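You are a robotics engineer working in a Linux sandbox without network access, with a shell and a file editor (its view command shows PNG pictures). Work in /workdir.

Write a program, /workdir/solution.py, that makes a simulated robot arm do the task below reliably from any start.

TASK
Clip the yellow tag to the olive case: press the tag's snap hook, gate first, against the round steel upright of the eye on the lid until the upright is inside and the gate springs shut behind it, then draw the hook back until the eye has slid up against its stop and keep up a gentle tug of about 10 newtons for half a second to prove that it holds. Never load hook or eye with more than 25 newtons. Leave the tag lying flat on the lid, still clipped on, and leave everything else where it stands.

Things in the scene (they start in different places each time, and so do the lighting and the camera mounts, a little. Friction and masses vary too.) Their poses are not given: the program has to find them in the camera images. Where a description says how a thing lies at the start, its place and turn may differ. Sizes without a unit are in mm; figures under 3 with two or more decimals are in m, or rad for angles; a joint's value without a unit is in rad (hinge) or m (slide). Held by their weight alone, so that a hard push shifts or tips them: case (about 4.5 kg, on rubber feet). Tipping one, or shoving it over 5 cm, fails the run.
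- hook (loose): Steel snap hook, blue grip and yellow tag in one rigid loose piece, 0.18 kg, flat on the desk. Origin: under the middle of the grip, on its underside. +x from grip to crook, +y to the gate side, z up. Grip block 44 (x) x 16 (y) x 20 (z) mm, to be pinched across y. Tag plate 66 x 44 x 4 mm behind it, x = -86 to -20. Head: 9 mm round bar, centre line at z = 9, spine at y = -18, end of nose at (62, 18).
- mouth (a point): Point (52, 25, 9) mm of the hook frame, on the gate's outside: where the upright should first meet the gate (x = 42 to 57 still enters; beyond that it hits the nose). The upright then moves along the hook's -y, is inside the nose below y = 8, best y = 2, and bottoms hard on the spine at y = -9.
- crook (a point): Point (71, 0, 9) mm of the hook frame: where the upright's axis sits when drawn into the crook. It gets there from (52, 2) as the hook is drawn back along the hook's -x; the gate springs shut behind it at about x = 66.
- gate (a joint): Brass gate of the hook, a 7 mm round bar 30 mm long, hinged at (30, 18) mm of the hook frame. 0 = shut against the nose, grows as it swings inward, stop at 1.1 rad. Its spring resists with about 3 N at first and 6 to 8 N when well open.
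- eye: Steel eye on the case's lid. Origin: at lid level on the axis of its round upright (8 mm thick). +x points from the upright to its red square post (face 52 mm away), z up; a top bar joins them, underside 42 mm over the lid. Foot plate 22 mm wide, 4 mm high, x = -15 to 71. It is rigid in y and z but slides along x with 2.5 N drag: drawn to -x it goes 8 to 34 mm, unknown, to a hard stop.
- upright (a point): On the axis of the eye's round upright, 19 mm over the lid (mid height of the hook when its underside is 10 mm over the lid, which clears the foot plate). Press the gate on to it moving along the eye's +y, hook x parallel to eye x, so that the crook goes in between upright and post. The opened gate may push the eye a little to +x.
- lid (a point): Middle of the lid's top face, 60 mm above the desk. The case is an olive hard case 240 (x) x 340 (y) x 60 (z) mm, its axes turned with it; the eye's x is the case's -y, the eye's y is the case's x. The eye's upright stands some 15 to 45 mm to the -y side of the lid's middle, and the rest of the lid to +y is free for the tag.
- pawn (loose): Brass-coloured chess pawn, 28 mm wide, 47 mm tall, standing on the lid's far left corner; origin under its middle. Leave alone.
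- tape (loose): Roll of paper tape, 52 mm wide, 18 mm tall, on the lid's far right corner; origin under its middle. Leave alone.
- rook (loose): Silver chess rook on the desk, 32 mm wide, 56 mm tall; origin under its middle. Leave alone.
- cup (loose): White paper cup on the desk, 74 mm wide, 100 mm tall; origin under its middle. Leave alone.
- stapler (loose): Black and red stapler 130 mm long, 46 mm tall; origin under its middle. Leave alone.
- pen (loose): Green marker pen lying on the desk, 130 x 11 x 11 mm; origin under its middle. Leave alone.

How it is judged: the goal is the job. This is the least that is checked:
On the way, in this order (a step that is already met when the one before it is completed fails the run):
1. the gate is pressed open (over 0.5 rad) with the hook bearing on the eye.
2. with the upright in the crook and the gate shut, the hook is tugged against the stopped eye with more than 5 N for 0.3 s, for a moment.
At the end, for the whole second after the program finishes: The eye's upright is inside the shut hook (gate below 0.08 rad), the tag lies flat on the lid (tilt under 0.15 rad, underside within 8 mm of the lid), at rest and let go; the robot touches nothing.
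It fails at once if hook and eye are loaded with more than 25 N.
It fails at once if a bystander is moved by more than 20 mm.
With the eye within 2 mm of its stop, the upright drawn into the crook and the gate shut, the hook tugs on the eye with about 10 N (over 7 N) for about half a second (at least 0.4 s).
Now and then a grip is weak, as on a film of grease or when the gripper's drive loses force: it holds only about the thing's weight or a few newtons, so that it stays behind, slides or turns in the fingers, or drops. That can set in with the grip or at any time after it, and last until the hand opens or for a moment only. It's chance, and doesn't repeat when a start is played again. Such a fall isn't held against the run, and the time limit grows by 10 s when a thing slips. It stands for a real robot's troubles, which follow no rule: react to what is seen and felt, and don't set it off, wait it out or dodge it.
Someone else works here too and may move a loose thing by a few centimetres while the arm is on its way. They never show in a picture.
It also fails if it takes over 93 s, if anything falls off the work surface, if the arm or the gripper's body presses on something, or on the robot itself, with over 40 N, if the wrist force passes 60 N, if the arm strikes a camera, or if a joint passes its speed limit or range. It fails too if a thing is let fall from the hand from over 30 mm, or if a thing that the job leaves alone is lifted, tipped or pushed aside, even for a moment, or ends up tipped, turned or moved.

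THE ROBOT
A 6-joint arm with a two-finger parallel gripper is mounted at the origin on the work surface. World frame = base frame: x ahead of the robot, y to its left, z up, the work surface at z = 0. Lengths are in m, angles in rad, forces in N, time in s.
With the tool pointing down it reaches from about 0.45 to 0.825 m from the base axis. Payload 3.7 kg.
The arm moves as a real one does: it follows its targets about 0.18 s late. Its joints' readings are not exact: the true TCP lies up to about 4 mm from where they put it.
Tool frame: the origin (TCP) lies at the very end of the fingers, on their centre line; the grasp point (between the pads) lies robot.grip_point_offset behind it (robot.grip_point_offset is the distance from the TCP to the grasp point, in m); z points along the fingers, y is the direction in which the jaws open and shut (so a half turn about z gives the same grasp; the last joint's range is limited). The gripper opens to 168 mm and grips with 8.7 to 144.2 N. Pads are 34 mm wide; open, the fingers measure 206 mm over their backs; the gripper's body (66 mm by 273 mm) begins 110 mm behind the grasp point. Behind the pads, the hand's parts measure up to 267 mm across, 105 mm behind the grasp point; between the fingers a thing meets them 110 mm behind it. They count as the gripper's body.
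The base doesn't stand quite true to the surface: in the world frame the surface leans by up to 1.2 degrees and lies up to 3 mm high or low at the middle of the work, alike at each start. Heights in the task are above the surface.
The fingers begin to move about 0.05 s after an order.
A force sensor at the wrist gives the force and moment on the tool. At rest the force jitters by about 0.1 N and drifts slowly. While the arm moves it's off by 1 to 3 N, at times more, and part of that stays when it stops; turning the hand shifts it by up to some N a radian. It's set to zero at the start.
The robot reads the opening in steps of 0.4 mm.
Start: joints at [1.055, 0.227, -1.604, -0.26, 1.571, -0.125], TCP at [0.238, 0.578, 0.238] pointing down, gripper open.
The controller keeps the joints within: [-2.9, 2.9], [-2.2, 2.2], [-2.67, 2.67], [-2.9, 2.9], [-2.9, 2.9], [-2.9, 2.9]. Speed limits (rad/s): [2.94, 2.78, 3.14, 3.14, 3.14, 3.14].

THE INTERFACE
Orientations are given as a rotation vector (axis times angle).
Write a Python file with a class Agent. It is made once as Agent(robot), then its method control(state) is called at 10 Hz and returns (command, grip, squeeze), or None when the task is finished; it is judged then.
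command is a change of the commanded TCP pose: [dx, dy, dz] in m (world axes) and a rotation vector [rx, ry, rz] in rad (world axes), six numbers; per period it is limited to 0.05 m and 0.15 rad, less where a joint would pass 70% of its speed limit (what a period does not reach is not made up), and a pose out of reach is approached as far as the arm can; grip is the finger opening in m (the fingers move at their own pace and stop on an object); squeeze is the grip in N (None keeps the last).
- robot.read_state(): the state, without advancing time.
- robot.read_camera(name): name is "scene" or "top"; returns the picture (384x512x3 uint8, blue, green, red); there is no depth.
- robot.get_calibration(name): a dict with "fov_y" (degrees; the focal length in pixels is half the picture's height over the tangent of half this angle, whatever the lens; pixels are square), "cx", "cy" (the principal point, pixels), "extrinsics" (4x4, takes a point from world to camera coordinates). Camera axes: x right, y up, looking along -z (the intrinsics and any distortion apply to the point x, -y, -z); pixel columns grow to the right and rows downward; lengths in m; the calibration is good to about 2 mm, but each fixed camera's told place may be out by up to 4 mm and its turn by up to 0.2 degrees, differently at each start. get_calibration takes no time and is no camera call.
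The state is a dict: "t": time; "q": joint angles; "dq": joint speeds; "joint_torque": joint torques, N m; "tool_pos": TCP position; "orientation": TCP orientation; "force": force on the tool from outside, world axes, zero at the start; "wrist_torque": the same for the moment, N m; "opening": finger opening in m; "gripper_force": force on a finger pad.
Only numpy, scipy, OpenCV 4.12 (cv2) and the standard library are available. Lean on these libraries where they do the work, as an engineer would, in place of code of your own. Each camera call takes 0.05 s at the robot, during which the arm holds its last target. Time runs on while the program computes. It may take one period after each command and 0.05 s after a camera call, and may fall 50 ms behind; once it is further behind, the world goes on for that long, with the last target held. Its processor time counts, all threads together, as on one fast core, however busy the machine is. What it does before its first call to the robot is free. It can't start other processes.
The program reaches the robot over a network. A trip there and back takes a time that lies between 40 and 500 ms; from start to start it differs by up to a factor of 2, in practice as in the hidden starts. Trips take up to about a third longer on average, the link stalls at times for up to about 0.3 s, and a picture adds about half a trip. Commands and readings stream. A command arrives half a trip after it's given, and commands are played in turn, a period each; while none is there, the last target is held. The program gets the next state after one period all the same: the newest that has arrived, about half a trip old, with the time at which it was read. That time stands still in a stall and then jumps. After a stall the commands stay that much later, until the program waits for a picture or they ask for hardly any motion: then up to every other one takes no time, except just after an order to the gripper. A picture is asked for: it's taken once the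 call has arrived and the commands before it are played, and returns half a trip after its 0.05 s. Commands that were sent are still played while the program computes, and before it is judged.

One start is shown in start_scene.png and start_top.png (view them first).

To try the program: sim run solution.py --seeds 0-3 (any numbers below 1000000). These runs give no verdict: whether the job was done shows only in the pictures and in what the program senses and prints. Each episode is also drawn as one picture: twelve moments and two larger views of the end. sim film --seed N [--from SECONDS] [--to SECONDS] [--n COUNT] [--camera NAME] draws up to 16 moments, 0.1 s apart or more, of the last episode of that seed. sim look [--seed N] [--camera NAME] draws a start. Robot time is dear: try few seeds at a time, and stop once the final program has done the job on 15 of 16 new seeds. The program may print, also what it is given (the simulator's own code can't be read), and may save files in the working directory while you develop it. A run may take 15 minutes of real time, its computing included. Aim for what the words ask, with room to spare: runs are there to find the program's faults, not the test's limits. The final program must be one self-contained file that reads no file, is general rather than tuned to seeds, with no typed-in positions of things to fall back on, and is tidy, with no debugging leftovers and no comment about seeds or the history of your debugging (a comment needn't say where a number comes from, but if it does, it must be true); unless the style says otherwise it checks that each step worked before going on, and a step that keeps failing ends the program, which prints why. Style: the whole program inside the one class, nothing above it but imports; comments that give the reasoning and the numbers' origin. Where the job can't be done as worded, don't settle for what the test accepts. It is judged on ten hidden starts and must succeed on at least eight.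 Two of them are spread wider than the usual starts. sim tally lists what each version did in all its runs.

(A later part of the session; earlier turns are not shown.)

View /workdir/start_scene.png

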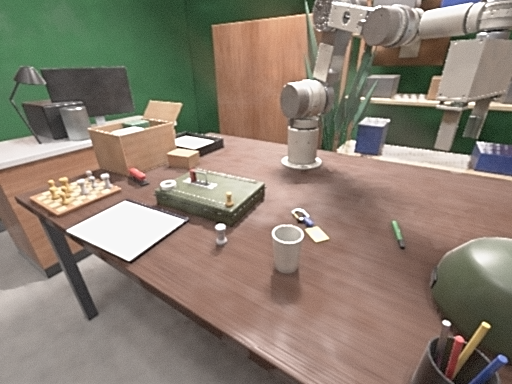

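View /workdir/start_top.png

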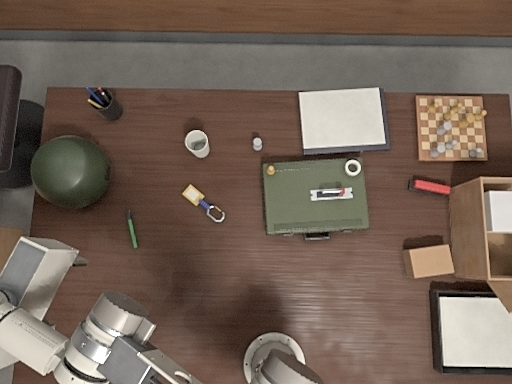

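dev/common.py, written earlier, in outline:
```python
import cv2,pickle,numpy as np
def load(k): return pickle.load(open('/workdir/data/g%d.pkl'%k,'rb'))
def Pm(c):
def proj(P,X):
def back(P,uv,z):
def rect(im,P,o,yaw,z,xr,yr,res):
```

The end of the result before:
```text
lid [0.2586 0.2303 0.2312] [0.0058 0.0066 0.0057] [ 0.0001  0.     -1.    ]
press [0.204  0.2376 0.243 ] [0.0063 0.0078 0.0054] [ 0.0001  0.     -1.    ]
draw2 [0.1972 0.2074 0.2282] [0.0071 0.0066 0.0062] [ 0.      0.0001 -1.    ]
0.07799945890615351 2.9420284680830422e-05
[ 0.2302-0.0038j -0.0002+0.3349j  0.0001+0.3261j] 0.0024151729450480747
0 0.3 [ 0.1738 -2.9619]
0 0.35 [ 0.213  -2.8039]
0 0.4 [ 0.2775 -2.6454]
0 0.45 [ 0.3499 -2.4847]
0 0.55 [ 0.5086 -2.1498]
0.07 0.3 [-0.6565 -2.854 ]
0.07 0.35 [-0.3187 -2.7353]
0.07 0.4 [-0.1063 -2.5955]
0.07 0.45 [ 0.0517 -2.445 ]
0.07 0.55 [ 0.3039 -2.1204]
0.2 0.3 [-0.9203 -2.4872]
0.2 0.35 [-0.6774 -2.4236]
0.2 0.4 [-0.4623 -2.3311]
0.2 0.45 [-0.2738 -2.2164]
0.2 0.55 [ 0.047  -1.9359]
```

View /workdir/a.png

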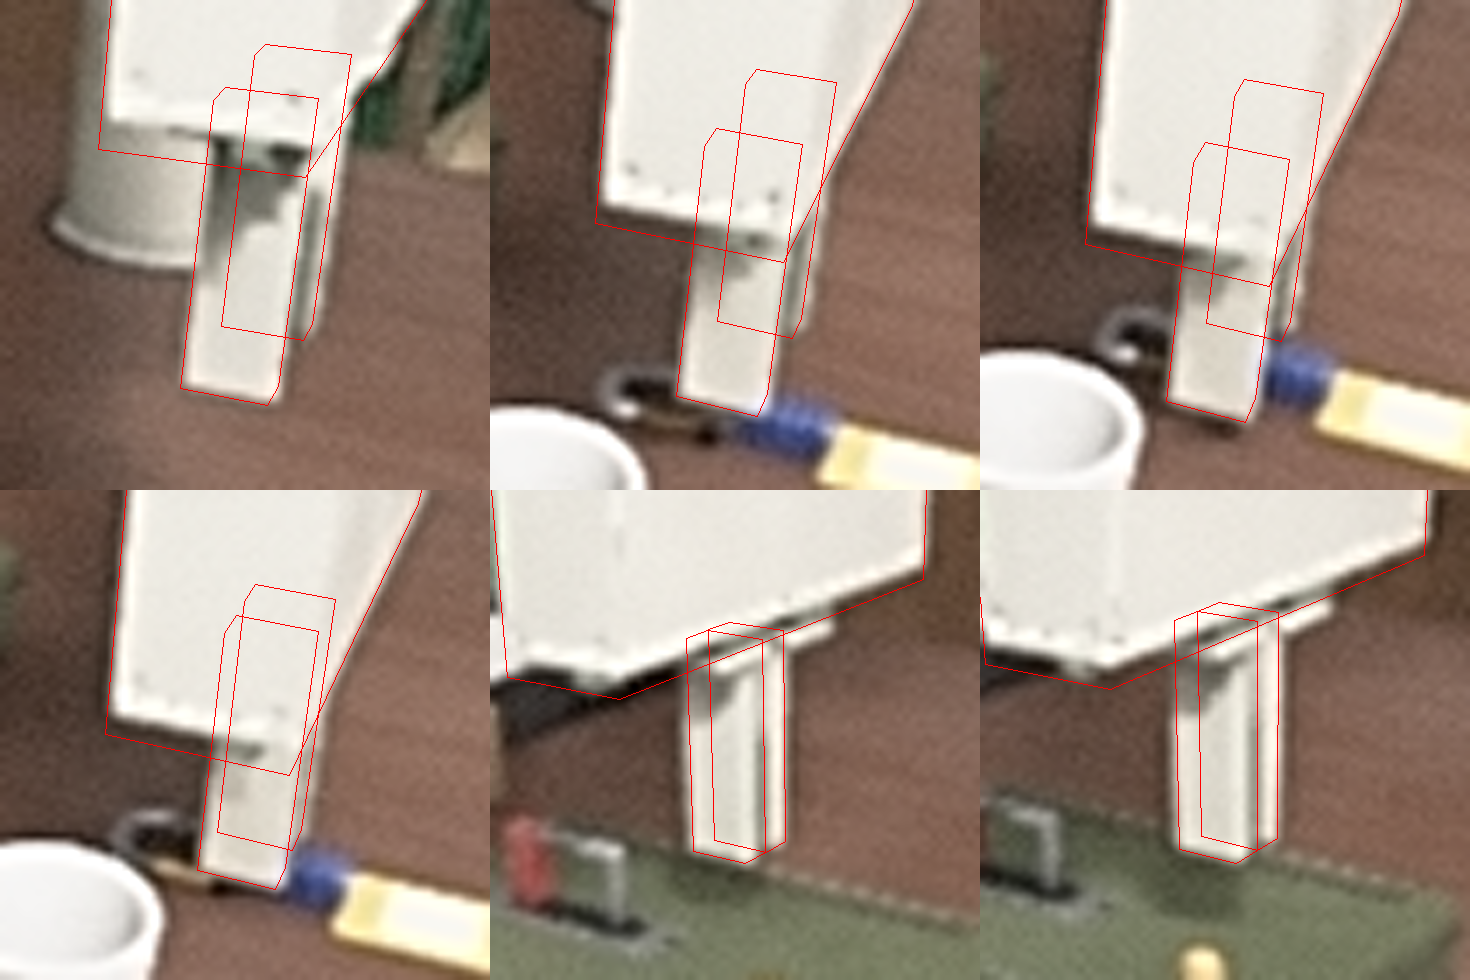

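```bash
cd /workdir; cat > solution.py <<'E'
import itertools

import cv2
import numpy as np
from scipy.optimize import least_squares
from scipy.spatial.transform import Rotation
from scipy.special import expit


class Agent:
    """Clips the tag's snap hook to the eye on the case and proves it with a tug.

    Lengths are in mm (metres only where the robot is spoken to). A pose is
    (x, y, z, yaw). Every motion is a generator that yields one change of pose
    per control period, so that run() reads in the order the job is done.
    """

    class Setback(Exception):
        """A step did not work: the hook is put down and looked for anew."""

    PERIOD = 0.1
    TRIES = 5
    DOWN = np.array([0.0, 0.0, -1.0])

    LID = 60.0
    GATE_Y = 25.5
    CROOK_X = 71.0
    MOUTH_X = 50.0
    INSIDE_Y = 1.5
    STANDOFF = 40.0
    WORK_HEIGHT = 9.0
    PINCH_X = -5.0
    PINCH_Z = 6.0
    OPEN = 56.0
    SQUEEZE = 24.0
    TUG = 10.0

    def __init__(self, robot):
        self.robot = robot
        self.cameras = {name: self.camera_matrix(robot.get_calibration(name))
                        for name in ("top", "scene")}
        self.state = robot.read_state()
        self.fresh = True
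        tool_x = Rotation.from_rotvec(self.state["orientation"]).apply([1, 0, 0])
        self.target = np.r_[self.tcp, np.arctan2(tool_x[1], tool_x[0])]
        self.grip = self.OPEN
        self.holding = False
        self.proven = False
        self.case = None
        self.eye = None
        self.lid_z = None
        self.desk_z = None
        self.bias = np.zeros(4)
        self.pinch_x = self.PINCH_X
        self.tare = np.zeros(3)
        self.job = self.run()

    def control(self, state):
        self.fresh = state["t"] > self.state["t"]
        self.state = state
        step = next(self.job, None)
        if step is None:
            return None
        return [*step[:3] / 1000, 0.0, 0.0, step[3]], self.grip / 1000, self.SQUEEZE

    # ------------------------------------------------------------------ the job

    def run(self):
        for _ in range(self.TRIES):
            try:
                hook = self.survey()
                clipped = self.is_clipped(hook)
                if not (clipped and self.proven):
                    self.proven = False
                    yield from self.pick(hook)
                    if clipped:
                        yield from self.straighten(hook)
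                    else:
                        yield from self.carry(hook)
                        yield from self.press()
                    yield from self.tug()
                    yield from self.lay_down()
                    yield from self.withdraw()
                    if not self.is_clipped(self.survey()):
                        raise self.Setback("the hook does not lie around the upright")
                print("Done: the tag is clipped on, tugged and lying on the lid.")
                return
            except self.Setback as setback:
                reason = str(setback)
                print(f"Setback at {self.state['t']:.1f} s: {reason}.")
            yield from self.put_down()
            yield from self.withdraw()
        print(f"Giving up after {self.TRIES} tries: {reason}.")

    def is_clipped(self, hook):
        x, y = self.local(hook, self.eye)[:2]
        return 28 < x < 78 and abs(y) < 13

    def on_lid(self, pose, margin=0.0):
        x, y = self.local(self.case, pose)[:2]
        return abs(x) < 170 + margin and abs(y) < 120 + margin

    def pick(self, hook):
        on_lid = self.on_lid(hook)
        before = self.robot.read_camera("scene")
        spot = self.shifted(hook, self.PINCH_X) + self.bias
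        self.grip = self.OPEN
        yield from self.move(np.r_[spot[:2], 140, spot[3]], settle=False)
        yield from self.move(self.shifted(spot, z=34))
        if self.has_moved(hook, before, self.robot.read_camera("scene")):
            raise self.Setback("the hook was moved")
        yield from self.zero_force()
        if (yield from self.creep(self.DOWN, 22, 12, 3.0)) is not None:
            raise self.Setback("a finger came down on something")
        floor = self.lid_z if on_lid else None
        if floor is None:
            touch = yield from self.creep(self.DOWN, 28, 4, 1.5)
            if touch is None:
                raise self.Setback("no surface felt beside the hook")
            floor = touch[2]
        if not on_lid:
            self.desk_z = floor
        yield from self.rise_to(floor + self.PINCH_Z)
        self.grip = 0.0
        yield from self.wait_for_fingers()
        if not self.pinched():
            raise self.Setback(f"the fingers closed to {self.opening:.1f} mm, not on the grip")
        self.holding = True
        self.pinch_x = self.PINCH_X

    def hand_at(self, x, y, height):
        """Hand pose that has the upright at (x, y) of the hook, held `height` over the lid."""
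        pose = self.shifted(self.eye, self.pinch_x - x, -y) + self.bias
        pose[2] = (self.LID if self.lid_z is None else self.lid_z) + height + self.PINCH_Z
        return pose

    def carry(self, hook):
        if self.on_lid(hook):
            if np.linalg.norm(self.local(self.eye, self.shifted(hook, 55))[:2] - [25, 0]) < 70:
                yield from self.rise_to(self.target[2] + self.WORK_HEIGHT)
                side = self.local(self.eye, self.shifted(hook, 55))[1]
                away = self.axis(self.eye, 1) * np.sign(side)
                yield from self.zero_force()
                if (yield from self.creep(away, 45 - abs(side), 10, 8.0)) is not None:
                    raise self.Setback("the hook is caught on the eye")
            yield from self.rise_to(self.LID + 75)
            yield from self.move(self.hand_at(self.MOUTH_X, self.STANDOFF, 70))
        else:
            yield from self.rise_to(self.LID + 36, settle=False)
            yield from self.move(self.hand_at(310, self.STANDOFF, 30))
            self.check_hold()
            yield from self.move(self.hand_at(self.MOUTH_X, self.STANDOFF, 30))
        self.check_hold()
        yield from self.move(self.hand_at(self.MOUTH_X, self.STANDOFF, self.WORK_HEIGHT))
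        yield from self.zero_force()
        touch = yield from self.creep(self.DOWN, 22, 3, 1.5)
        if touch is None:
            raise self.Setback("no lid felt under the hook")
        self.lid_z = touch[2] - self.PINCH_Z

    def press(self):
        across = self.axis(self.eye, 1)
        yield from self.move(self.hand_at(self.MOUTH_X, self.STANDOFF, self.WORK_HEIGHT))
        self.check_hold()
        yield from self.zero_force()
        touch = yield from self.creep(across, 28, 5, 1.5)
        if touch is None:
            raise self.Setback("the gate did not meet the upright")
        self.bias[:3] += across * self.local(self.hand_at(self.MOUTH_X, self.GATE_Y, 0), touch)[1]
        if (yield from self.creep(across, self.GATE_Y - self.INSIDE_Y, 5, 11.0)) is not None:
            raise self.Setback("the gate did not give way")

    def straighten(self, hook):
        x = min(self.local(hook, self.eye)[0], self.CROOK_X - 3)
        yield from self.rise_to(self.target[2] + self.WORK_HEIGHT, settle=False)
        yield from self.move(self.hand_at(x, self.INSIDE_Y, self.WORK_HEIGHT), speed=25)
        yield from self.zero_force()

    def tug(self):
        back = -self.axis(self.eye, 0)
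        room = self.local(self.hand_at(self.CROOK_X, 0, 0), self.target)[0] + 34 + 10
        if (yield from self.creep(back, room, 3.5, 5.5)) is None:
            raise self.Setback("the eye's stop was not felt")
        since = None
        for _ in range(40):
            pull, now = self.load(back), self.state["t"]
            since = None if pull < 8.5 else since or now
            if since and now - since > 0.5:
                self.proven = True
                return
            yield from self.step(np.r_[back * 0.02 * (self.TUG - pull) * self.fresh, 0])
        raise self.Setback("the tug did not hold")

    def lay_down(self):
        yield from self.move(self.shifted(self.target, 3.5))
        yield from self.zero_force()
        if (yield from self.creep(self.DOWN, self.WORK_HEIGHT + 5, 3, 2.0)) is None:
            raise self.Setback("no lid felt under the tag")

    def put_down(self):
        was_holding, self.holding = self.holding, False
        if was_holding and self.opening > 5:
            floor = (self.lid_z or self.LID) if self.on_lid(self.target) else (self.desk_z or 0)
            yield from self.zero_force()
            if (yield from self.creep(self.DOWN, self.target[2] - floor - 16, 20, 6.0)) is None:
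                yield from self.creep(self.DOWN, 20, 4, 5.0)

    def withdraw(self):
        self.holding = False
        self.grip = self.OPEN
        yield from self.wait_for_fingers()
        if self.target[2] < 200:
            bearing = np.clip(np.arctan2(self.target[1], self.target[0]) + 0.45, 0.6, 1.4)
            yield from self.rise_to(150, settle=False)
            yield from self.move([600 * np.cos(bearing), 600 * np.sin(bearing), 220, self.target[3]])

    # ------------------------------------------------------- motion and touch

    @property
    def tcp(self):
        return 1000 * np.asarray(self.state["tool_pos"])

    @property
    def opening(self):
        return 1000 * self.state["opening"]

    def pinched(self):
        return 13 < self.opening < 18

    def load(self, direction):
        return (self.tare - self.state["force"]) @ direction

    def step(self, change=(0, 0, 0, 0)):
        if self.holding and not self.pinched():
            raise self.Setback("the hook slipped in the fingers")
        self.target = self.target + change
        yield np.array(change, float)

    def zero_force(self):
        forces = []
        for _ in range(3):
            yield from self.step()
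            forces.append(self.state["force"])
        self.tare = np.mean(forces, axis=0)

    def wait_for_fingers(self):
        start, last, still = self.opening, self.opening, 0
        for _ in range(25):
            if abs(self.opening - self.grip) < 2 or still >= 2:
                return
            yield from self.step()
            if self.fresh:
                still = still + 1 if abs(self.opening - last) < 0.2 < abs(last - start) else 0
                last = self.opening

    def rise_to(self, z, settle=True):
        yield from self.move([*self.target[:2], z, self.target[3]], settle=settle)

    def move(self, goal, speed=250.0, settle=True):
        goal = np.array(goal, float)
        way = goal - self.target
        repeat = 2 * np.pi if self.holding else np.pi
        turns = way[3] % repeat + repeat * np.arange(-2, 2)
        swing = np.arctan2(goal[1], goal[0]) - np.arctan2(self.tcp[1], self.tcp[0])
        beyond = np.abs(self.state["q"][5] + swing - turns) > 2.75
        way[3] = turns[np.argmin(np.abs(turns) + 100 * beyond)]
        length = np.linalg.norm(way[:3])
        duration = max(length / speed, np.sqrt(length / 130), abs(way[3]) / 0.8, 0.2)
        phases = np.linspace(0, np.pi, int(np.ceil(duration / self.PERIOD)) + 1)
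        for share in np.diff(-np.cos(phases) / 2):
            yield from self.step(way * share)
        self.target = goal
        if settle:
            for _ in range(15):
                yield from self.step()
                if np.linalg.norm(self.tcp - goal[:3]) < 1.5 and np.abs(self.state["dq"]).max() < 0.02:
                    return

    def creep(self, direction, distance, speed, limit):
        start = self.target[:3].copy()
        for _ in range(int(1.5 * distance / speed / self.PERIOD) + 10):
            ahead = (self.target[:3] - self.tcp) @ direction
            if self.load(direction) > limit:
                touch = self.tcp
                yield from self.step(np.r_[-ahead * direction, 0])
                return touch
            left = distance - (self.target[:3] - start) @ direction
            if left + ahead < 1.0:
                break
            go = self.fresh and ahead < 0.6 * speed + 1.0
            yield from self.step(np.r_[direction * np.clip(left, 0, speed * self.PERIOD) * go, 0])
        return None

    # ---------------------------------------------------------------- geometry

    @staticmethod
    def axes(pose):
        c, s = np.cos(pose[3]), np.sin(pose[3])
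        return np.array([[c, s, 0], [-s, c, 0], [0, 0, 1]])

    def axis(self, pose, index):
        return self.axes(pose)[index]

    def shifted(self, pose, x=0.0, y=0.0, z=0.0):
        return pose + np.r_[[x, y, z] @ self.axes(pose), 0]

    def local(self, pose, point):
        return self.axes(pose) @ (point[:3] - pose[:3])

    @staticmethod
    def camera_matrix(calibration):
        focal = 192 / np.tan(np.radians(calibration["fov_y"]) / 2)
        lens = np.array([[focal, 0, calibration["cx"]], [0, focal, calibration["cy"]], [0, 0, 1]])
        return lens @ np.diag([1, -1, -1]) @ (np.array(calibration["extrinsics"])[:3] * [1, 1, 1, 1000])

    def project(self, camera, points):
        matrix = self.cameras[camera]
        rays = points @ matrix[:, :3].T + matrix[:, 3]
        return rays[..., :2] / rays[..., 2:]

    def unproject(self, camera, pixels, z):
        matrix = self.cameras[camera]
        plane = np.c_[matrix[:, :2], matrix[:, 2] * z + matrix[:, 3]]
        pixels = np.array(pixels, float)
        return cv2.perspectiveTransform(pixels.reshape(-1, 1, 2), np.linalg.inv(plane)).reshape(pixels.shape)

    # ------------------------------------------------------------ shape models

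    @staticmethod
    def box(xs, ys, zs):
        return np.array(list(itertools.product(xs, ys, zs)), float), 0.0

    @staticmethod
    def bar(start, end, radius):
        return np.array([start, end], float), radius

    def placed(self, parts, pose, pitch=0.0):
        turn = Rotation.from_euler("yz", [pitch, pose[3]]).as_matrix()
        return [(points @ turn.T + pose[:3], radius) for points, radius in parts]

    def hook_parts(self, pose, pitch=0.0):
        head = [(30, 18), (21, 5), (21, -5), (30, -18), (66, -18), (79.5, -8), (79.5, 9), (71, 18), (62, 18)]
        return self.placed(
            [self.box((-22, 22), (-8, 8), (0, 20)), self.bar((30, 18, 9), (60, 18, 9), 3.5)]
            + [self.bar((*a, 9), (*b, 9), 4.5) for a, b in zip(head, head[1:])]
            + [self.box((-76, -40), (-14, 14), (3.9, 4)), self.box((-86, -20), (-22, 22), (0, 4))],
            pose, pitch)

    def eye_parts(self, pose):
        return self.placed([self.box((52, 69), (-9, 9), (4, 52)), self.bar((0, 0, 46), (52, 0, 46), 4),
                            self.bar((0, 0, 8), (0, 0, 46), 4)], pose)

    def slide_parts(self, pose, rail_x):
        return self.placed([self.box((-15, 71), (-11, 11), (0, 4)),
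                            self.box((rail_x - 70, rail_x + 70), (-17, 17), (0, 1))], pose)

    def hand_parts(self, pose):
        inner = self.opening / 2
        fingers = self.placed([self.box((-17, 17), (side * inner, side * (inner + 19)), (0, 125))
                               for side in (1, -1)], pose)
        near, far = sorted(fingers, key=lambda part: self.cameras["scene"][2, :3] @ part[0][0])
        return self.placed([self.box((-33, 33), (-136, 136), (131, 240))], pose) + [near], [far]

    # ------------------------------------------------------------------ vision

    def inside(self, camera, part, pixels):
        points, radius = part
        corners = self.project(camera, points)
        if radius:
            matrix = self.cameras[camera]
            focal = np.linalg.norm(np.cross(matrix[0, :3], matrix[2, :3]))
            span = corners[1] - corners[0]
            along = np.clip((pixels - corners[0]) @ span / (span @ span + 1e-9), 0, 1)
            return (radius * focal / (matrix[2] @ np.r_[points[0], 1])
                    - np.linalg.norm(pixels - corners[0] - np.outer(along, span), axis=1))
        hull = corners[cv2.convexHull(corners.astype(np.float32), returnPoints=False)[:, 0]]
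        normals = (np.roll(hull, -1, axis=0) - hull)[:, ::-1] * [-1, 1]
        normals /= np.linalg.norm(normals, axis=1, keepdims=True)
        return (normals @ pixels.T - (hull * normals).sum(axis=1, keepdims=True)).min(axis=0)

    def pixels_near(self, camera, parts, margin):
        corners = self.project(camera, np.vstack([points for points, _ in parts]))
        low = np.clip(corners.min(axis=0) - margin - 2, 0, [511, 383]).astype(int)
        high = np.clip(corners.max(axis=0) + margin + 4, 1, [512, 384]).astype(int)
        pixels = np.mgrid[low[0]:high[0], low[1]:high[1]].reshape(2, -1).T
        return pixels[np.max([self.inside(camera, part, pixels) for part in parts], axis=0) > -margin]

    def fit(self, camera, picture, pixels, model, spread):
        seen = picture[pixels[:, 1], pixels[:, 0]].astype(float)
        ramp = (pixels - pixels.mean(axis=0)).T / 30
        spread = np.array(spread, float)

        def misfit(scaled):
            free, layers = np.ones(len(pixels)), []
            for part in model(scaled * spread):
                cover = expit(4 * self.inside(camera, part, pixels))
                layers.append(free * cover)
                free = free * (1 - cover)
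            layers = np.vstack([layers, free, free * ramp])
            colours = np.linalg.solve(layers @ layers.T + 0.01 * np.eye(len(layers)), layers @ seen)
            return np.r_[(layers.T @ colours - seen).ravel() / 50, scaled]

        return least_squares(misfit, np.zeros(len(spread)), ftol=1e-3, max_nfev=15).x * spread

    @staticmethod
    def colour_masks(picture):
        b, g, r = cv2.split(cv2.GaussianBlur(picture.astype(np.float32), (0, 0), 0.7))
        return {"blue": (b > 1.25 * r + 8) & (b > 1.15 * g + 6),
                "yellow": (g > 1.15 * b + 10) & (g > 0.84 * r) & (r > 0.96 * g) & (g > 125),
                "red": (r > 1.45 * g + 15) & (r > 1.4 * b + 15),
                "olive": (g > 0.97 * r) & (g > 1.1 * b) & (g < 175)}

    @staticmethod
    def blobs(mask, least):
        count, labels, stats, _ = cv2.connectedComponentsWithStats(mask.astype(np.uint8))
        found = [np.argwhere(labels == i)[:, ::-1] for i in range(1, count) if stats[i, 4] >= least]
        return sorted(found, key=len, reverse=True)

    def share(self, camera, mask, points):
        pixels = np.clip(self.project(camera, points).round(), 0, [511, 383]).astype(int)
        return mask[pixels[:, 1], pixels[:, 0]].mean()

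    def tag_rim(self, pose, pitch=0.0):
        rim = [(x, y, 4) for x in range(-82, -24, 6) for y in (-18, 18)]
        rim += [(x, y, 4) for x in (-82, -31) for y in range(-12, 13, 6)]
        return self.placed([(np.array(rim, float), 0.0)], pose, pitch)[0][0]

    def spot_case(self, masks):
        posts = [self.unproject("top", blob.mean(axis=0), self.LID + 40)
                 for blob in self.blobs(masks["red"], 8) if len(blob) < 150]
        olive = cv2.morphologyEx(masks["olive"].astype(np.uint8), cv2.MORPH_OPEN, np.ones((5, 5)))
        for blob in self.blobs(olive, 3000):
            outline = self.unproject("top", blob, self.LID).astype(np.float32)
            middle, (length, width), angle = cv2.minAreaRect(outline)
            if abs(max(length, width) - 340) > 35 or abs(min(length, width) - 240) > 35:
                continue
            for post, quarter in itertools.product(posts, range(4)):
                case = np.r_[middle, self.LID, np.radians(angle + 90 * quarter)]
                x, y, _ = self.local(case, np.r_[post, 0])
                if 30 < x < 140 and abs(y) < 25:
                    return case, self.shifted(np.r_[post, case[2:]], -60)
        raise self.Setback("the case with its red post is not in sight")

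    def spot_hook(self, masks):
        best, best_score = None, 0.35
        yaws = np.radians(np.arange(0, 360, 4))
        for blob in self.blobs(masks["blue"], 12):
            spot = np.r_[self.unproject("top", blob.mean(axis=0), self.LID + 15), self.LID]
            if not self.on_lid(spot):
                spot = np.r_[self.unproject("top", blob.mean(axis=0), 15), 0]
            if len(blob) > 250 or not 300 < np.hypot(*spot[:2]) < 900:
                continue
            for yaw in yaws:
                score = self.share("top", masks["yellow"], self.tag_rim(np.r_[spot, yaw]))
                if score > best_score:
                    best, best_score = np.r_[spot, yaw], score
        if best is None:
            raise self.Setback("the hook is not in sight")
        return best

    def survey(self):
        picture = self.robot.read_camera("top")
        masks = self.colour_masks(picture)
        self.case, eye = self.spot_case(masks)
        hook = self.spot_hook(masks)
        rail_x = 57 - self.local(self.case, eye)[0]

        def nudged(pose, v):
            return pose + [v[0], v[1], 0, v[2]]

        def both(eye, rail_x, hook):
            return self.eye_parts(eye) + self.hook_parts(hook) + self.slide_parts(eye, rail_x)

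        for margin in (4, 3):
            pixels = self.pixels_near("top", self.hook_parts(hook), margin)
            v = self.fit("top", picture, pixels, lambda v: both(eye, rail_x, nudged(hook, v)), [5, 5, 0.1])
            hook = nudged(hook, v)
            pixels = self.pixels_near("top", self.eye_parts(eye) + self.slide_parts(eye, rail_x), margin)
            v = self.fit("top", picture, pixels, lambda v: both(nudged(eye, v), rail_x + v[3], hook),
                         [5, 5, 0.03, 5])
            eye, rail_x = nudged(eye, v), rail_x + v[3]
        self.eye, self.rail_x = eye, rail_x
        return hook

    def has_moved(self, hook, before, after):
        old, new = self.colour_masks(before), self.colour_masks(after)
        parts = self.hook_parts(hook)
        pixels = self.pixels_near("scene", parts, 20)
        strays = 0
        for colour, part in (("blue", parts[0]), ("yellow", parts[-1])):
            gained = new[colour] & (cv2.dilate(old[colour].astype(np.uint8), np.ones((3, 3))) == 0)
            strays += np.sum(gained[pixels[:, 1], pixels[:, 0]] & (self.inside("scene", part, pixels) < -1.5))
        return strays > 8

    def check_hold(self):
        picture = self.robot.read_camera("scene")
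        hand = np.r_[self.tcp, self.target[3]]

        def held(v):
            return self.shifted(hand, v[3] - self.pinch_x, 0, v[4] - self.PINCH_Z) + [*v[:3], 0], v[5]

        def model(v):
            front, behind = self.hand_parts(hand + [*v[:3], 0])
            return (self.eye_parts(self.eye) + front + self.hook_parts(*held(v)) + behind
                    + self.slide_parts(self.eye, self.rail_x))

        tips = self.placed([self.box((-17, 17), (-27, 27), (0, 50))], hand)
        pixels = self.pixels_near("scene", tips + self.hook_parts(*held(np.zeros(6)))[-1:], 4)
        v = self.fit("scene", picture, pixels, model, [4, 4, 4, 5, 2, 0.05])
        self.last = v, self.share("scene", self.colour_masks(picture)["yellow"], self.tag_rim(*held(v)))
E
cat > dev/wrap.txt <<'E'


import pickle, os
Base = Agent
class Agent(Base):
    def __init__(s, robot):
        s.log=[]; s.pics=[]; outer=s
        class R:
            read_state=staticmethod(robot.read_state); get_calibration=staticmethod(robot.get_calibration)
            def read_camera(_, n):
                p=robot.read_camera(n)
                outer.pics.append((n,p,{k:(v.copy() if isinstance(v,np.ndarray) else v) for k,v in outer.__dict__.items() if k not in('log','pics','job','robot')})); return p
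        np.set_printoptions(precision=2,suppress=True,linewidth=150)
        Base.__init__(s,R())
    def survey(s):
        s.what='survey';h=Base.survey(s); print('%.1f survey hook'%s.state['t'],h,'eye',s.eye,'u',s.local(h,s.eye)[:2],'rail %.1f'%s.rail_x); s.what='';return h
    def check_hold(s,*a,**k):
        s.what='hold'
        try: return Base.check_hold(s,*a,**k)
        finally: print('%.1f hold'%s.state['t'],s.lastfit); s.what=''
    def fit(s,*a):
        s.lastfit=Base.fit(s,*a); return s.lastfit
    def control(s, st):
        out=Base.control(s,st)
        g=s.job;n=[]
        while g is not None and out is not None: n.append(g.gi_code.co_name); g=g.gi_yieldfrom
        s.log.append(('/'.join(n[1:3]),st,s.target.copy(),s.tare.copy()))
        if out is None or (st['t']>90 and len(s.log)%10==0):
            pickle.dump(dict(log=s.log,pics=s.pics),open('/workdir/dev/last.pkl','wb'))
        if out is None:
            import itertools as it
            o=[]
            for k,gr in it.groupby(s.log,lambda l:l[0].split('/')[0]):
                gr=list(gr);o.append('%s@%.0f:%.1fN'%(k,gr[0][1]['t'],max(np.linalg.norm(l[1]['force']-l[3]) for l in gr)))
            print(' '.join(o),'bias',s.bias[:2],'desk',s.desk_z and round(s.desk_z,1),'lid',s.lid_z and round(s.lid_z,1))
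            if s.eye is not None:
                ex=s.axes(s.eye)[0]
                print('tug',np.array([f for f in [(l[1]['force']-l[3])@ex for l in s.log if l[0][:3] in('tug','lay')] if f>5]).round(1))
        return out
E
cat > dev/go.sh <<'E'
#!/bin/bash
cd /workdir; cat solution.py dev/wrap.txt > dev/logged.py; mkdir -p dev/runs
for s in "$@"; do rm -f dev/last.pkl; sim run dev/logged.py --seeds $s | grep -v '^1 run\|printed:' | sed 's/(forces smoothed[^)]*)//'; [ -f dev/last.pkl ] && mv dev/last.pkl dev/runs/$s.pkl; done
E
chmod +x dev/go.sh
cat > dev/offline.py <<'E'
import sys;sys.path.insert(0,'/workdir')
from common import *
from solution import Agent
class Rb:
    def __init__(s,d): s.d=d; s.pic=None
    def get_calibration(s,n): return s.d[n+'_cal']
    def read_state(s): return s.d['st']
    def read_camera(s,n): return s.pic if s.pic is not None else s.d[n][0]
def restore(p):
    a=Agent(Rb(load(0)));a.__dict__.update(p[2]);a.robot.pic=p[1];return a
def run(k): return pickle.load(open('/workdir/dev/runs/%s.pkl'%k,'rb'))
if __name__=='__main__':
    import time
    for k in range(12):
        a=Agent(Rb(load(k)));t=time.time();h=a.survey();print(k,h,a.eye,round(a.rail_x,1),round(a.local(a.case,a.eye)[0]+a.rail_x,1),round(time.time()-t,2))
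    for k in range(12,40):
        a=Agent(Rb(load(9)));a.robot.pic=cv2.imread('/workdir/looks/top_%d.png'%k)
        try: h=a.survey();m=a.colour_masks(a.robot.pic);print(k,round(a.share('top',m['yellow'],a.tag_rim(h)),2),(h-a.spot_hook(m)).round(2),(a.eye-a.spot_case(m)[1]).round(2))
        except Agent.Setback as e: print(k,e)
E
cd dev; OMP_NUM_THREADS=1 python3 offline.py
```

```text
Traceback (most recent call last):
  File "/workdir/dev/offline.py", line 15, in <module>
    a=Agent(Rb(load(k)));t=time.time();h=a.survey();print(k,h,a.eye,round(a.rail_x,1),round(a.local(a.case,a.eye)[0]+a.rail_x,1),round(time.time()-t,2))
                                         ~~~~~~~~^^
  File "/workdir/solution.py", line 464, in survey
    self.case, eye = self.spot_case(masks)
                     ~~~~~~~~~~~~~~^^^^^^^
  File "/workdir/solution.py", line 442, in spot_case
    raise self.Setback("the case with its red post is not in sight")
solution.Agent.Setback: the case with its red post is not in sight
```

```bash
cd /workdir/dev; cat > m.py <<'E'
from offline import *
T=[]
for k in (0,4,6,8,11,21,23,29,33):
    im=cv2.imread('/workdir/looks/top_%d.png'%k);m=Agent.colour_masks(im);v=im//2
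    for n,c in (('olive',(0,160,0)),('red',(0,0,255)),('blue',(255,80,0)),('yellow',(0,255,255))): v[m[n]]=c
    T.append(v)
cv2.imwrite('../a.png',np.vstack([np.hstack(T[i*3:i*3+3]) for i in range(3)]))
E
python3 m.py
```

View /workdir/a.png

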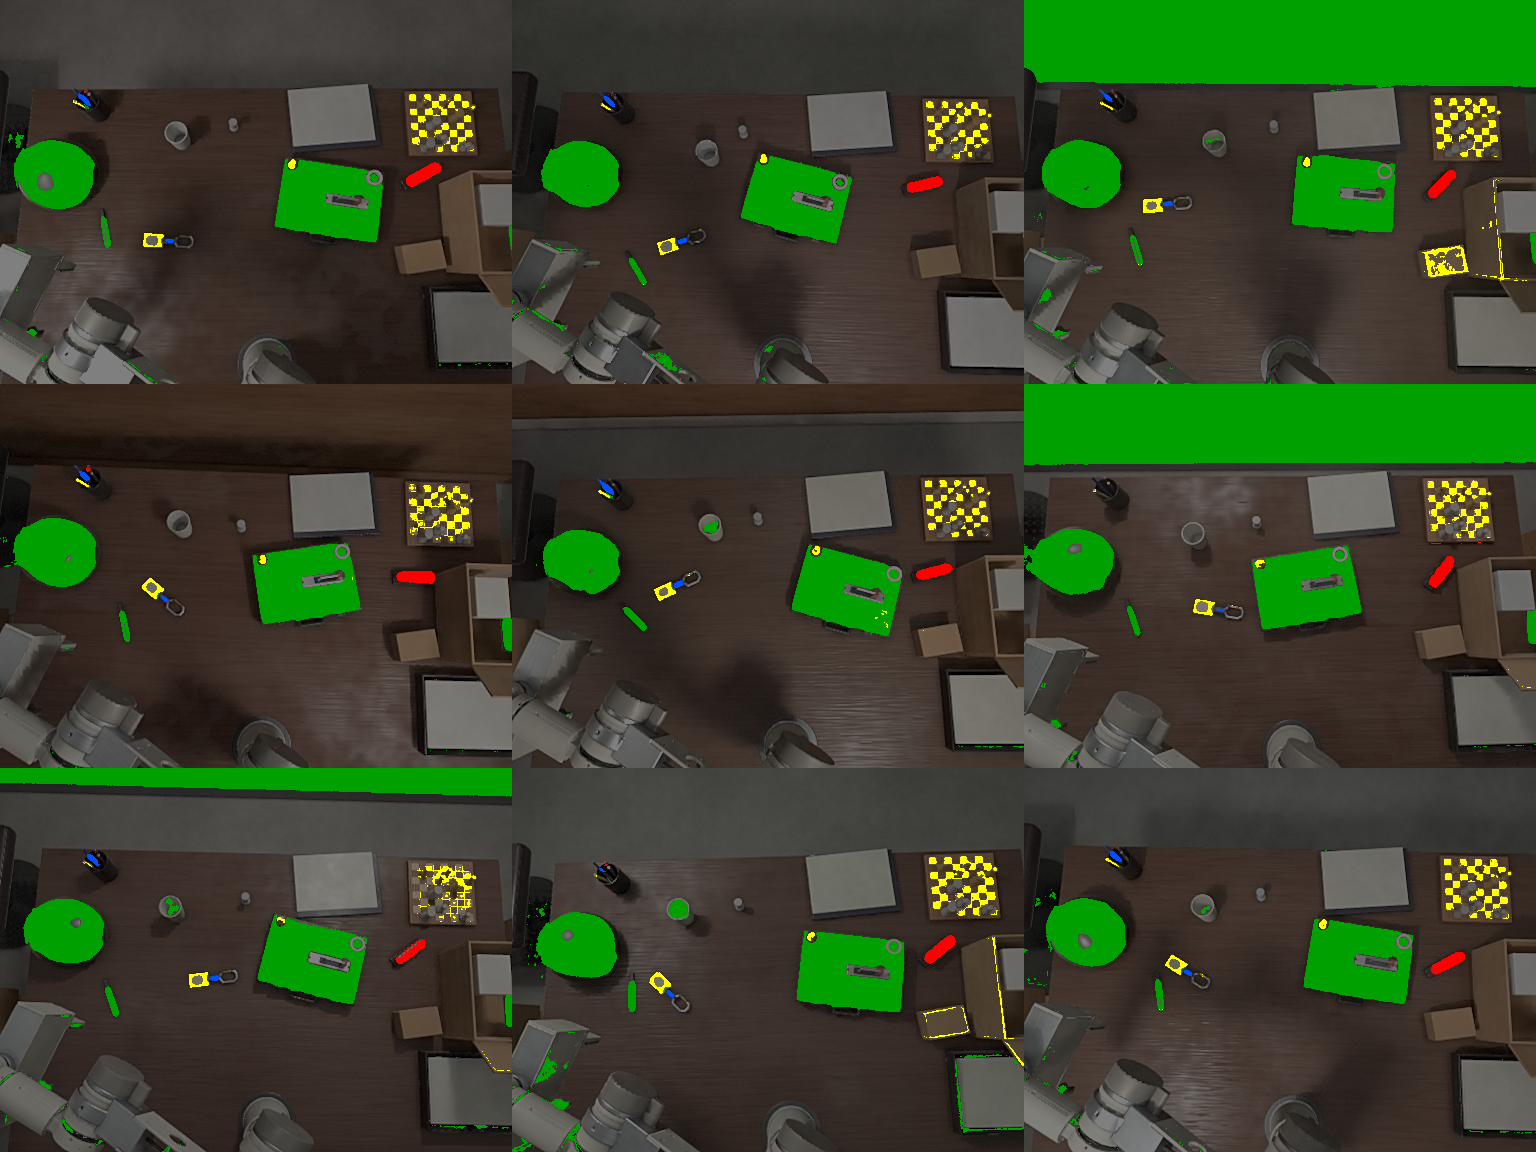

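```bash
cd /workdir; python3 - <<'E'
s=open('solution.py').read()
a=s.index('    def spot_case');b=s.index('    def spot_hook')
s=s[:a]+'''    def spot_case(self, masks):
        olive = cv2.morphologyEx(masks["olive"].astype(np.uint8), cv2.MORPH_OPEN, np.ones((5, 5)))
        for blob in self.blobs(olive, 3000):
            outline = self.unproject("top", blob, self.LID).astype(np.float32)
            middle, sides, angle = cv2.minAreaRect(outline)
            if abs(max(sides) - 340) < 35 and abs(min(sides) - 240) < 35:
                return np.r_[middle, self.LID, np.radians(angle + 90 * np.argmax(sides))]
        raise self.Setback("the case is not in sight")

    def spot_eye(self, picture):
        strip = self.placed([self.box((-140, 140), (-20, 20), (20, 50))], self.case)
        pixels = self.pixels_near("top", strip, 0)
        colours = cv2.GaussianBlur(picture.astype(np.float32), (0, 0), 1.5)[pixels[:, 1], pixels[:, 0]]
        redness = colours[:, 2] - colours[:, 1]
        if redness.max() < 15:
            raise self.Setback("the eye's red post is not in sight")
        post = self.unproject("top", pixels[redness > 0.8 * redness.max()].mean(axis=0), self.LID + 35)
        post = np.r_[post, self.case[2:]]
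        if self.local(self.case, post)[0] < 0:
            post[3] += np.pi
        return self.shifted(post, -60)

'''+s[b:]
s=s.replace('''        self.case, eye = self.spot_case(masks)
''','''        self.case = self.spot_case(masks)
        eye = self.spot_eye(picture)
''').replace("rail_x = 57 - self.local(self.case, eye)[0]","rail_x = 57 + self.local(eye, self.case)[0]").replace('''                "red": (r > 1.45 * g + 15) & (r > 1.4 * b + 15),
''','')
open('solution.py','w').write(s)
E
cd dev; sed -i 's/a.spot_case(m)\[1\]/a.spot_eye(a.robot.pic)/; s/a.local(a.case,a.eye)\[0\]+a.rail_x/a.rail_x-a.local(a.eye,a.case)[0]/' offline.py; OMP_NUM_THREADS=1 python3 offline.py
```

```text
0 [400.6801 333.8372   0.       4.6586] [ 532.5838 -229.2035   60.        4.5472] 34.3 56.4 0.24
1 [468.3291 210.0238   0.       4.1689] [ 505.1592 -158.0492   60.        4.8311] 21.8 55.1 0.23
2 [568.401  254.5564   0.       4.2682] [ 568.0169 -109.9716   60.        4.4744] 17.6 52.2 0.26
3 [525.1993 248.2749   0.       4.8755] [ 515.7743 -133.4389   60.        4.7634] 31.7 53.8 0.26
4 [393.4711 352.8402   0.       5.0442] [537.3775 -73.6704  60.       4.458 ] 19.9 54.9 0.2
5 [400.8646 386.7954   0.       4.4882] [ 477.0222 -216.8035   60.        4.7066] 19.0 54.6 0.23
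6 [522.4687 424.2506   0.       4.796 ] [ 559.8391 -224.6633   60.        4.6546] 10.5 57.3 0.24
7 [425.2318 338.0712   0.       4.9582] [ 579.3126 -119.7622   60.        4.558 ] 26.8 53.4 0.3
8 [478.482  345.9209   0.       4.0467] [ 549.3907 -178.307    60.        4.8867] 12.6 57.0 0.26
9 [534.6045 306.8365   0.       4.649 ] [ 570.3991 -173.9641   60.        4.7596] 13.7 54.8 0.14
10 [393.4391 368.4849   0.       5.1486] [ 535.1817 -213.2967   60.        4.478 ] 19.9 55.6 0.19
11 [536.3844 378.4076   0.       5.1424] [ 504.3101 -233.2998   60.        4.4222] 31.3 56.5 0.28
12 1.0 [-0.83  4.19  0.    0.02] [ 1.11  2.7   0.   -0.  ]
13 0.7 [-0.52  4.98  0.    0.05] [-0.06  2.74  0.    0.  ]
14 0.77 [2.38 3.17 0.   0.08] [ 2.32  1.98  0.   -0.  ]
15 1.0 [1.73 2.07 0.   0.  ] [0.19 2.19 0.   0.  ]
16 1.0 [ 2.38  1.04  0.   -0.02] [ 0.33  2.8   0.   -0.01]
17 0.83 [2.14 3.01 0.   0.05] [-0.97  2.96  0.    0.01]
18 1.0 [-0.44  3.    0.    0.01] [-0.25  1.82  0.    0.  ]
19 0.83 [2.3  2.6  0.   0.03] [0.33 3.13 0.   0.01]
20 0.9 [-0.78  2.7   0.    0.03] [-0.19  4.06  0.   -0.01]
21 0.8 [ 2.15  3.27  0.   -0.02] [-0.04  3.72  0.   -0.  ]
22 0.63 [2.59 2.59 0.   0.05] [-3.29  5.12  0.    0.  ]
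23 1.0 [2.13 3.57 0.   0.05] [ 2.06  1.33  0.   -0.01]
24 the hook is not in sight
25 0.83 [1.86 0.75 0.   0.03] [-0.45  3.28  0.    0.02]
26 0.97 [ 0.01  3.29  0.   -0.03] [0.17 3.64 0.   0.01]
27 0.93 [ 2.8   1.78  0.   -0.  ] [ 0.86  2.39  0.   -0.01]
28 0.9 [2.98 1.49 0.   0.08] [-0.75  1.98  0.    0.01]
29 1.0 [2.32 2.73 0.   0.02] [ 0.5   3.69  0.   -0.  ]
30 0.9 [1.41 1.81 0.   0.04] [-2.29  6.13  0.    0.  ]
31 0.87 [1.44 2.85 0.   0.02] [-0.59  2.68  0.   -0.  ]
32 the hook is not in sight
33 1.0 [ 1.1   0.82  0.   -0.  ] [ 2.31  4.08  0.   -0.01]
34 0.8 [1.83 2.09 0.   0.08] [-0.26  2.44  0.    0.01]
35 1.0 [-1.33  4.88  0.   -0.  ] [-1.63  4.71  0.   -0.01]
36 0.8 [2.41 2.02 0.   0.01] [ 0.82  4.5   0.   -0.  ]
37 1.0 [0.97 4.47 0.   0.01] [ 0.46  1.27  0.   -0.03]
38 0.97 [2.24 2.09 0.   0.04] [-0.13  3.75  0.    0.  ]
39 1.0 [0.27 4.   0.   0.02] [-0.09  0.58  0.   -0.01]
```

```bash
cd /workdir; for s in $(seq 40 139); do p=$(sim look --seed $s --camera top | sed 's/picture: //'); mv $p looks/top_$s.png; done
python3 - <<'E'
s=open('solution.py').read()
a=s.index('    def share');b=s.index('    def spot_case')
s=s[:a]+'''    def tag_contrast(self, camera, picture, pose):
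        plate = [(x, y, 4) for x in range(-80, -29, 10) for y in range(-16, 17, 8)]
        around = [(x, y, 4) for x in range(-80, -29, 10) for y in (-32, 32)]
        around += [(-98, y, 4) for y in range(-16, 17, 8)]
        points = np.array(plate + around) @ self.axes(pose) + pose[:3]
        pixels = np.clip(self.project(camera, points).round(), 0, [511, 383]).astype(int)
        level = picture[pixels[:, 1], pixels[:, 0], 1:].min(axis=1)
        return level[:len(plate)].mean() - level[len(plate):].mean()

'''+s[b:]
s=s.replace('''    def spot_hook(self, masks):
        best, best_score = None, 0.35''','''    def spot_hook(self, picture, masks):
        best, best_score = None, 25''').replace('''self.share("top", masks["yellow"], self.tag_rim(np.r_[spot, yaw]))''','''self.tag_contrast("top", picture, np.r_[spot, yaw])''').replace("self.spot_hook(masks)","self.spot_hook(picture, masks)")
s=s[:s.index('        self.last = v')]
open('solution.py','w').write(s)
E
cd dev; cat > t2.py <<'E'
from offline import *
T=[];M=[]
for k in range(0,140):
    a=Agent(Rb(load(9)));im=a.robot.pic=cv2.imread('/workdir/looks/top_%d.png'%k)
    try: h=a.survey()
    except Agent.Setback as e: print(k,e);continue
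    m=a.colour_masks(im);px=a.pixels_near('top',a.hook_parts(h)[:1],2)
    M.append([a.tag_contrast('top',im,h),m['blue'][px[:,1],px[:,0]].sum(),*(h-a.spot_hook(im,m))[[0,1,3]],*(a.eye-a.spot_eye(im))[[0,1,3]],*h[[0,1,3]],*a.eye[[0,1,3]],a.local(a.eye,h)[0]])
    P=a.cameras['top']/[1,1,1,1000]
    T.append(np.vstack([rect(im,P,h/1e3,h[3],.008,(-.11,.11),(-.04,.04),.0015),rect(im,P,a.eye/1e3,a.eye[3],.062,(-.09,.13),(-.03,.03),.0015)]))
M=np.array(M);print(M.min(0),M.max(0),M.argmin(0),sep='\n')
T+=[T[0]*0]*10;cv2.imwrite('../a.png',np.vstack([np.hstack(T[i*10:i*10+10]) for i in range(14)]))
E
OMP_NUM_THREADS=1 python3 t2.py
```

View /workdir/a.png

```text
24 the hook is not in sight
32 the hook is not in sight
44 the hook is not in sight
71 the hook is not in sight
81 the hook is not in sight
86 the hook is not in sight
96 the hook is not in sight
106 the hook is not in sight
[  91.0176   12.       -2.4688    0.5816   -0.0959   -3.2851    0.383    -0.027   349.4622  174.4638    3.8895  432.5696 -316.1292    4.3813 -712.2387]
[ 143.1863   55.        3.9076    6.1432    0.1006    2.4535    6.2394    0.02    626.2383  449.6909    5.2048  608.225   -31.1647    4.9873 -328.2765]
[105  24  96  39   1  22   3  35  33  17  17 100 107  88  25]
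```

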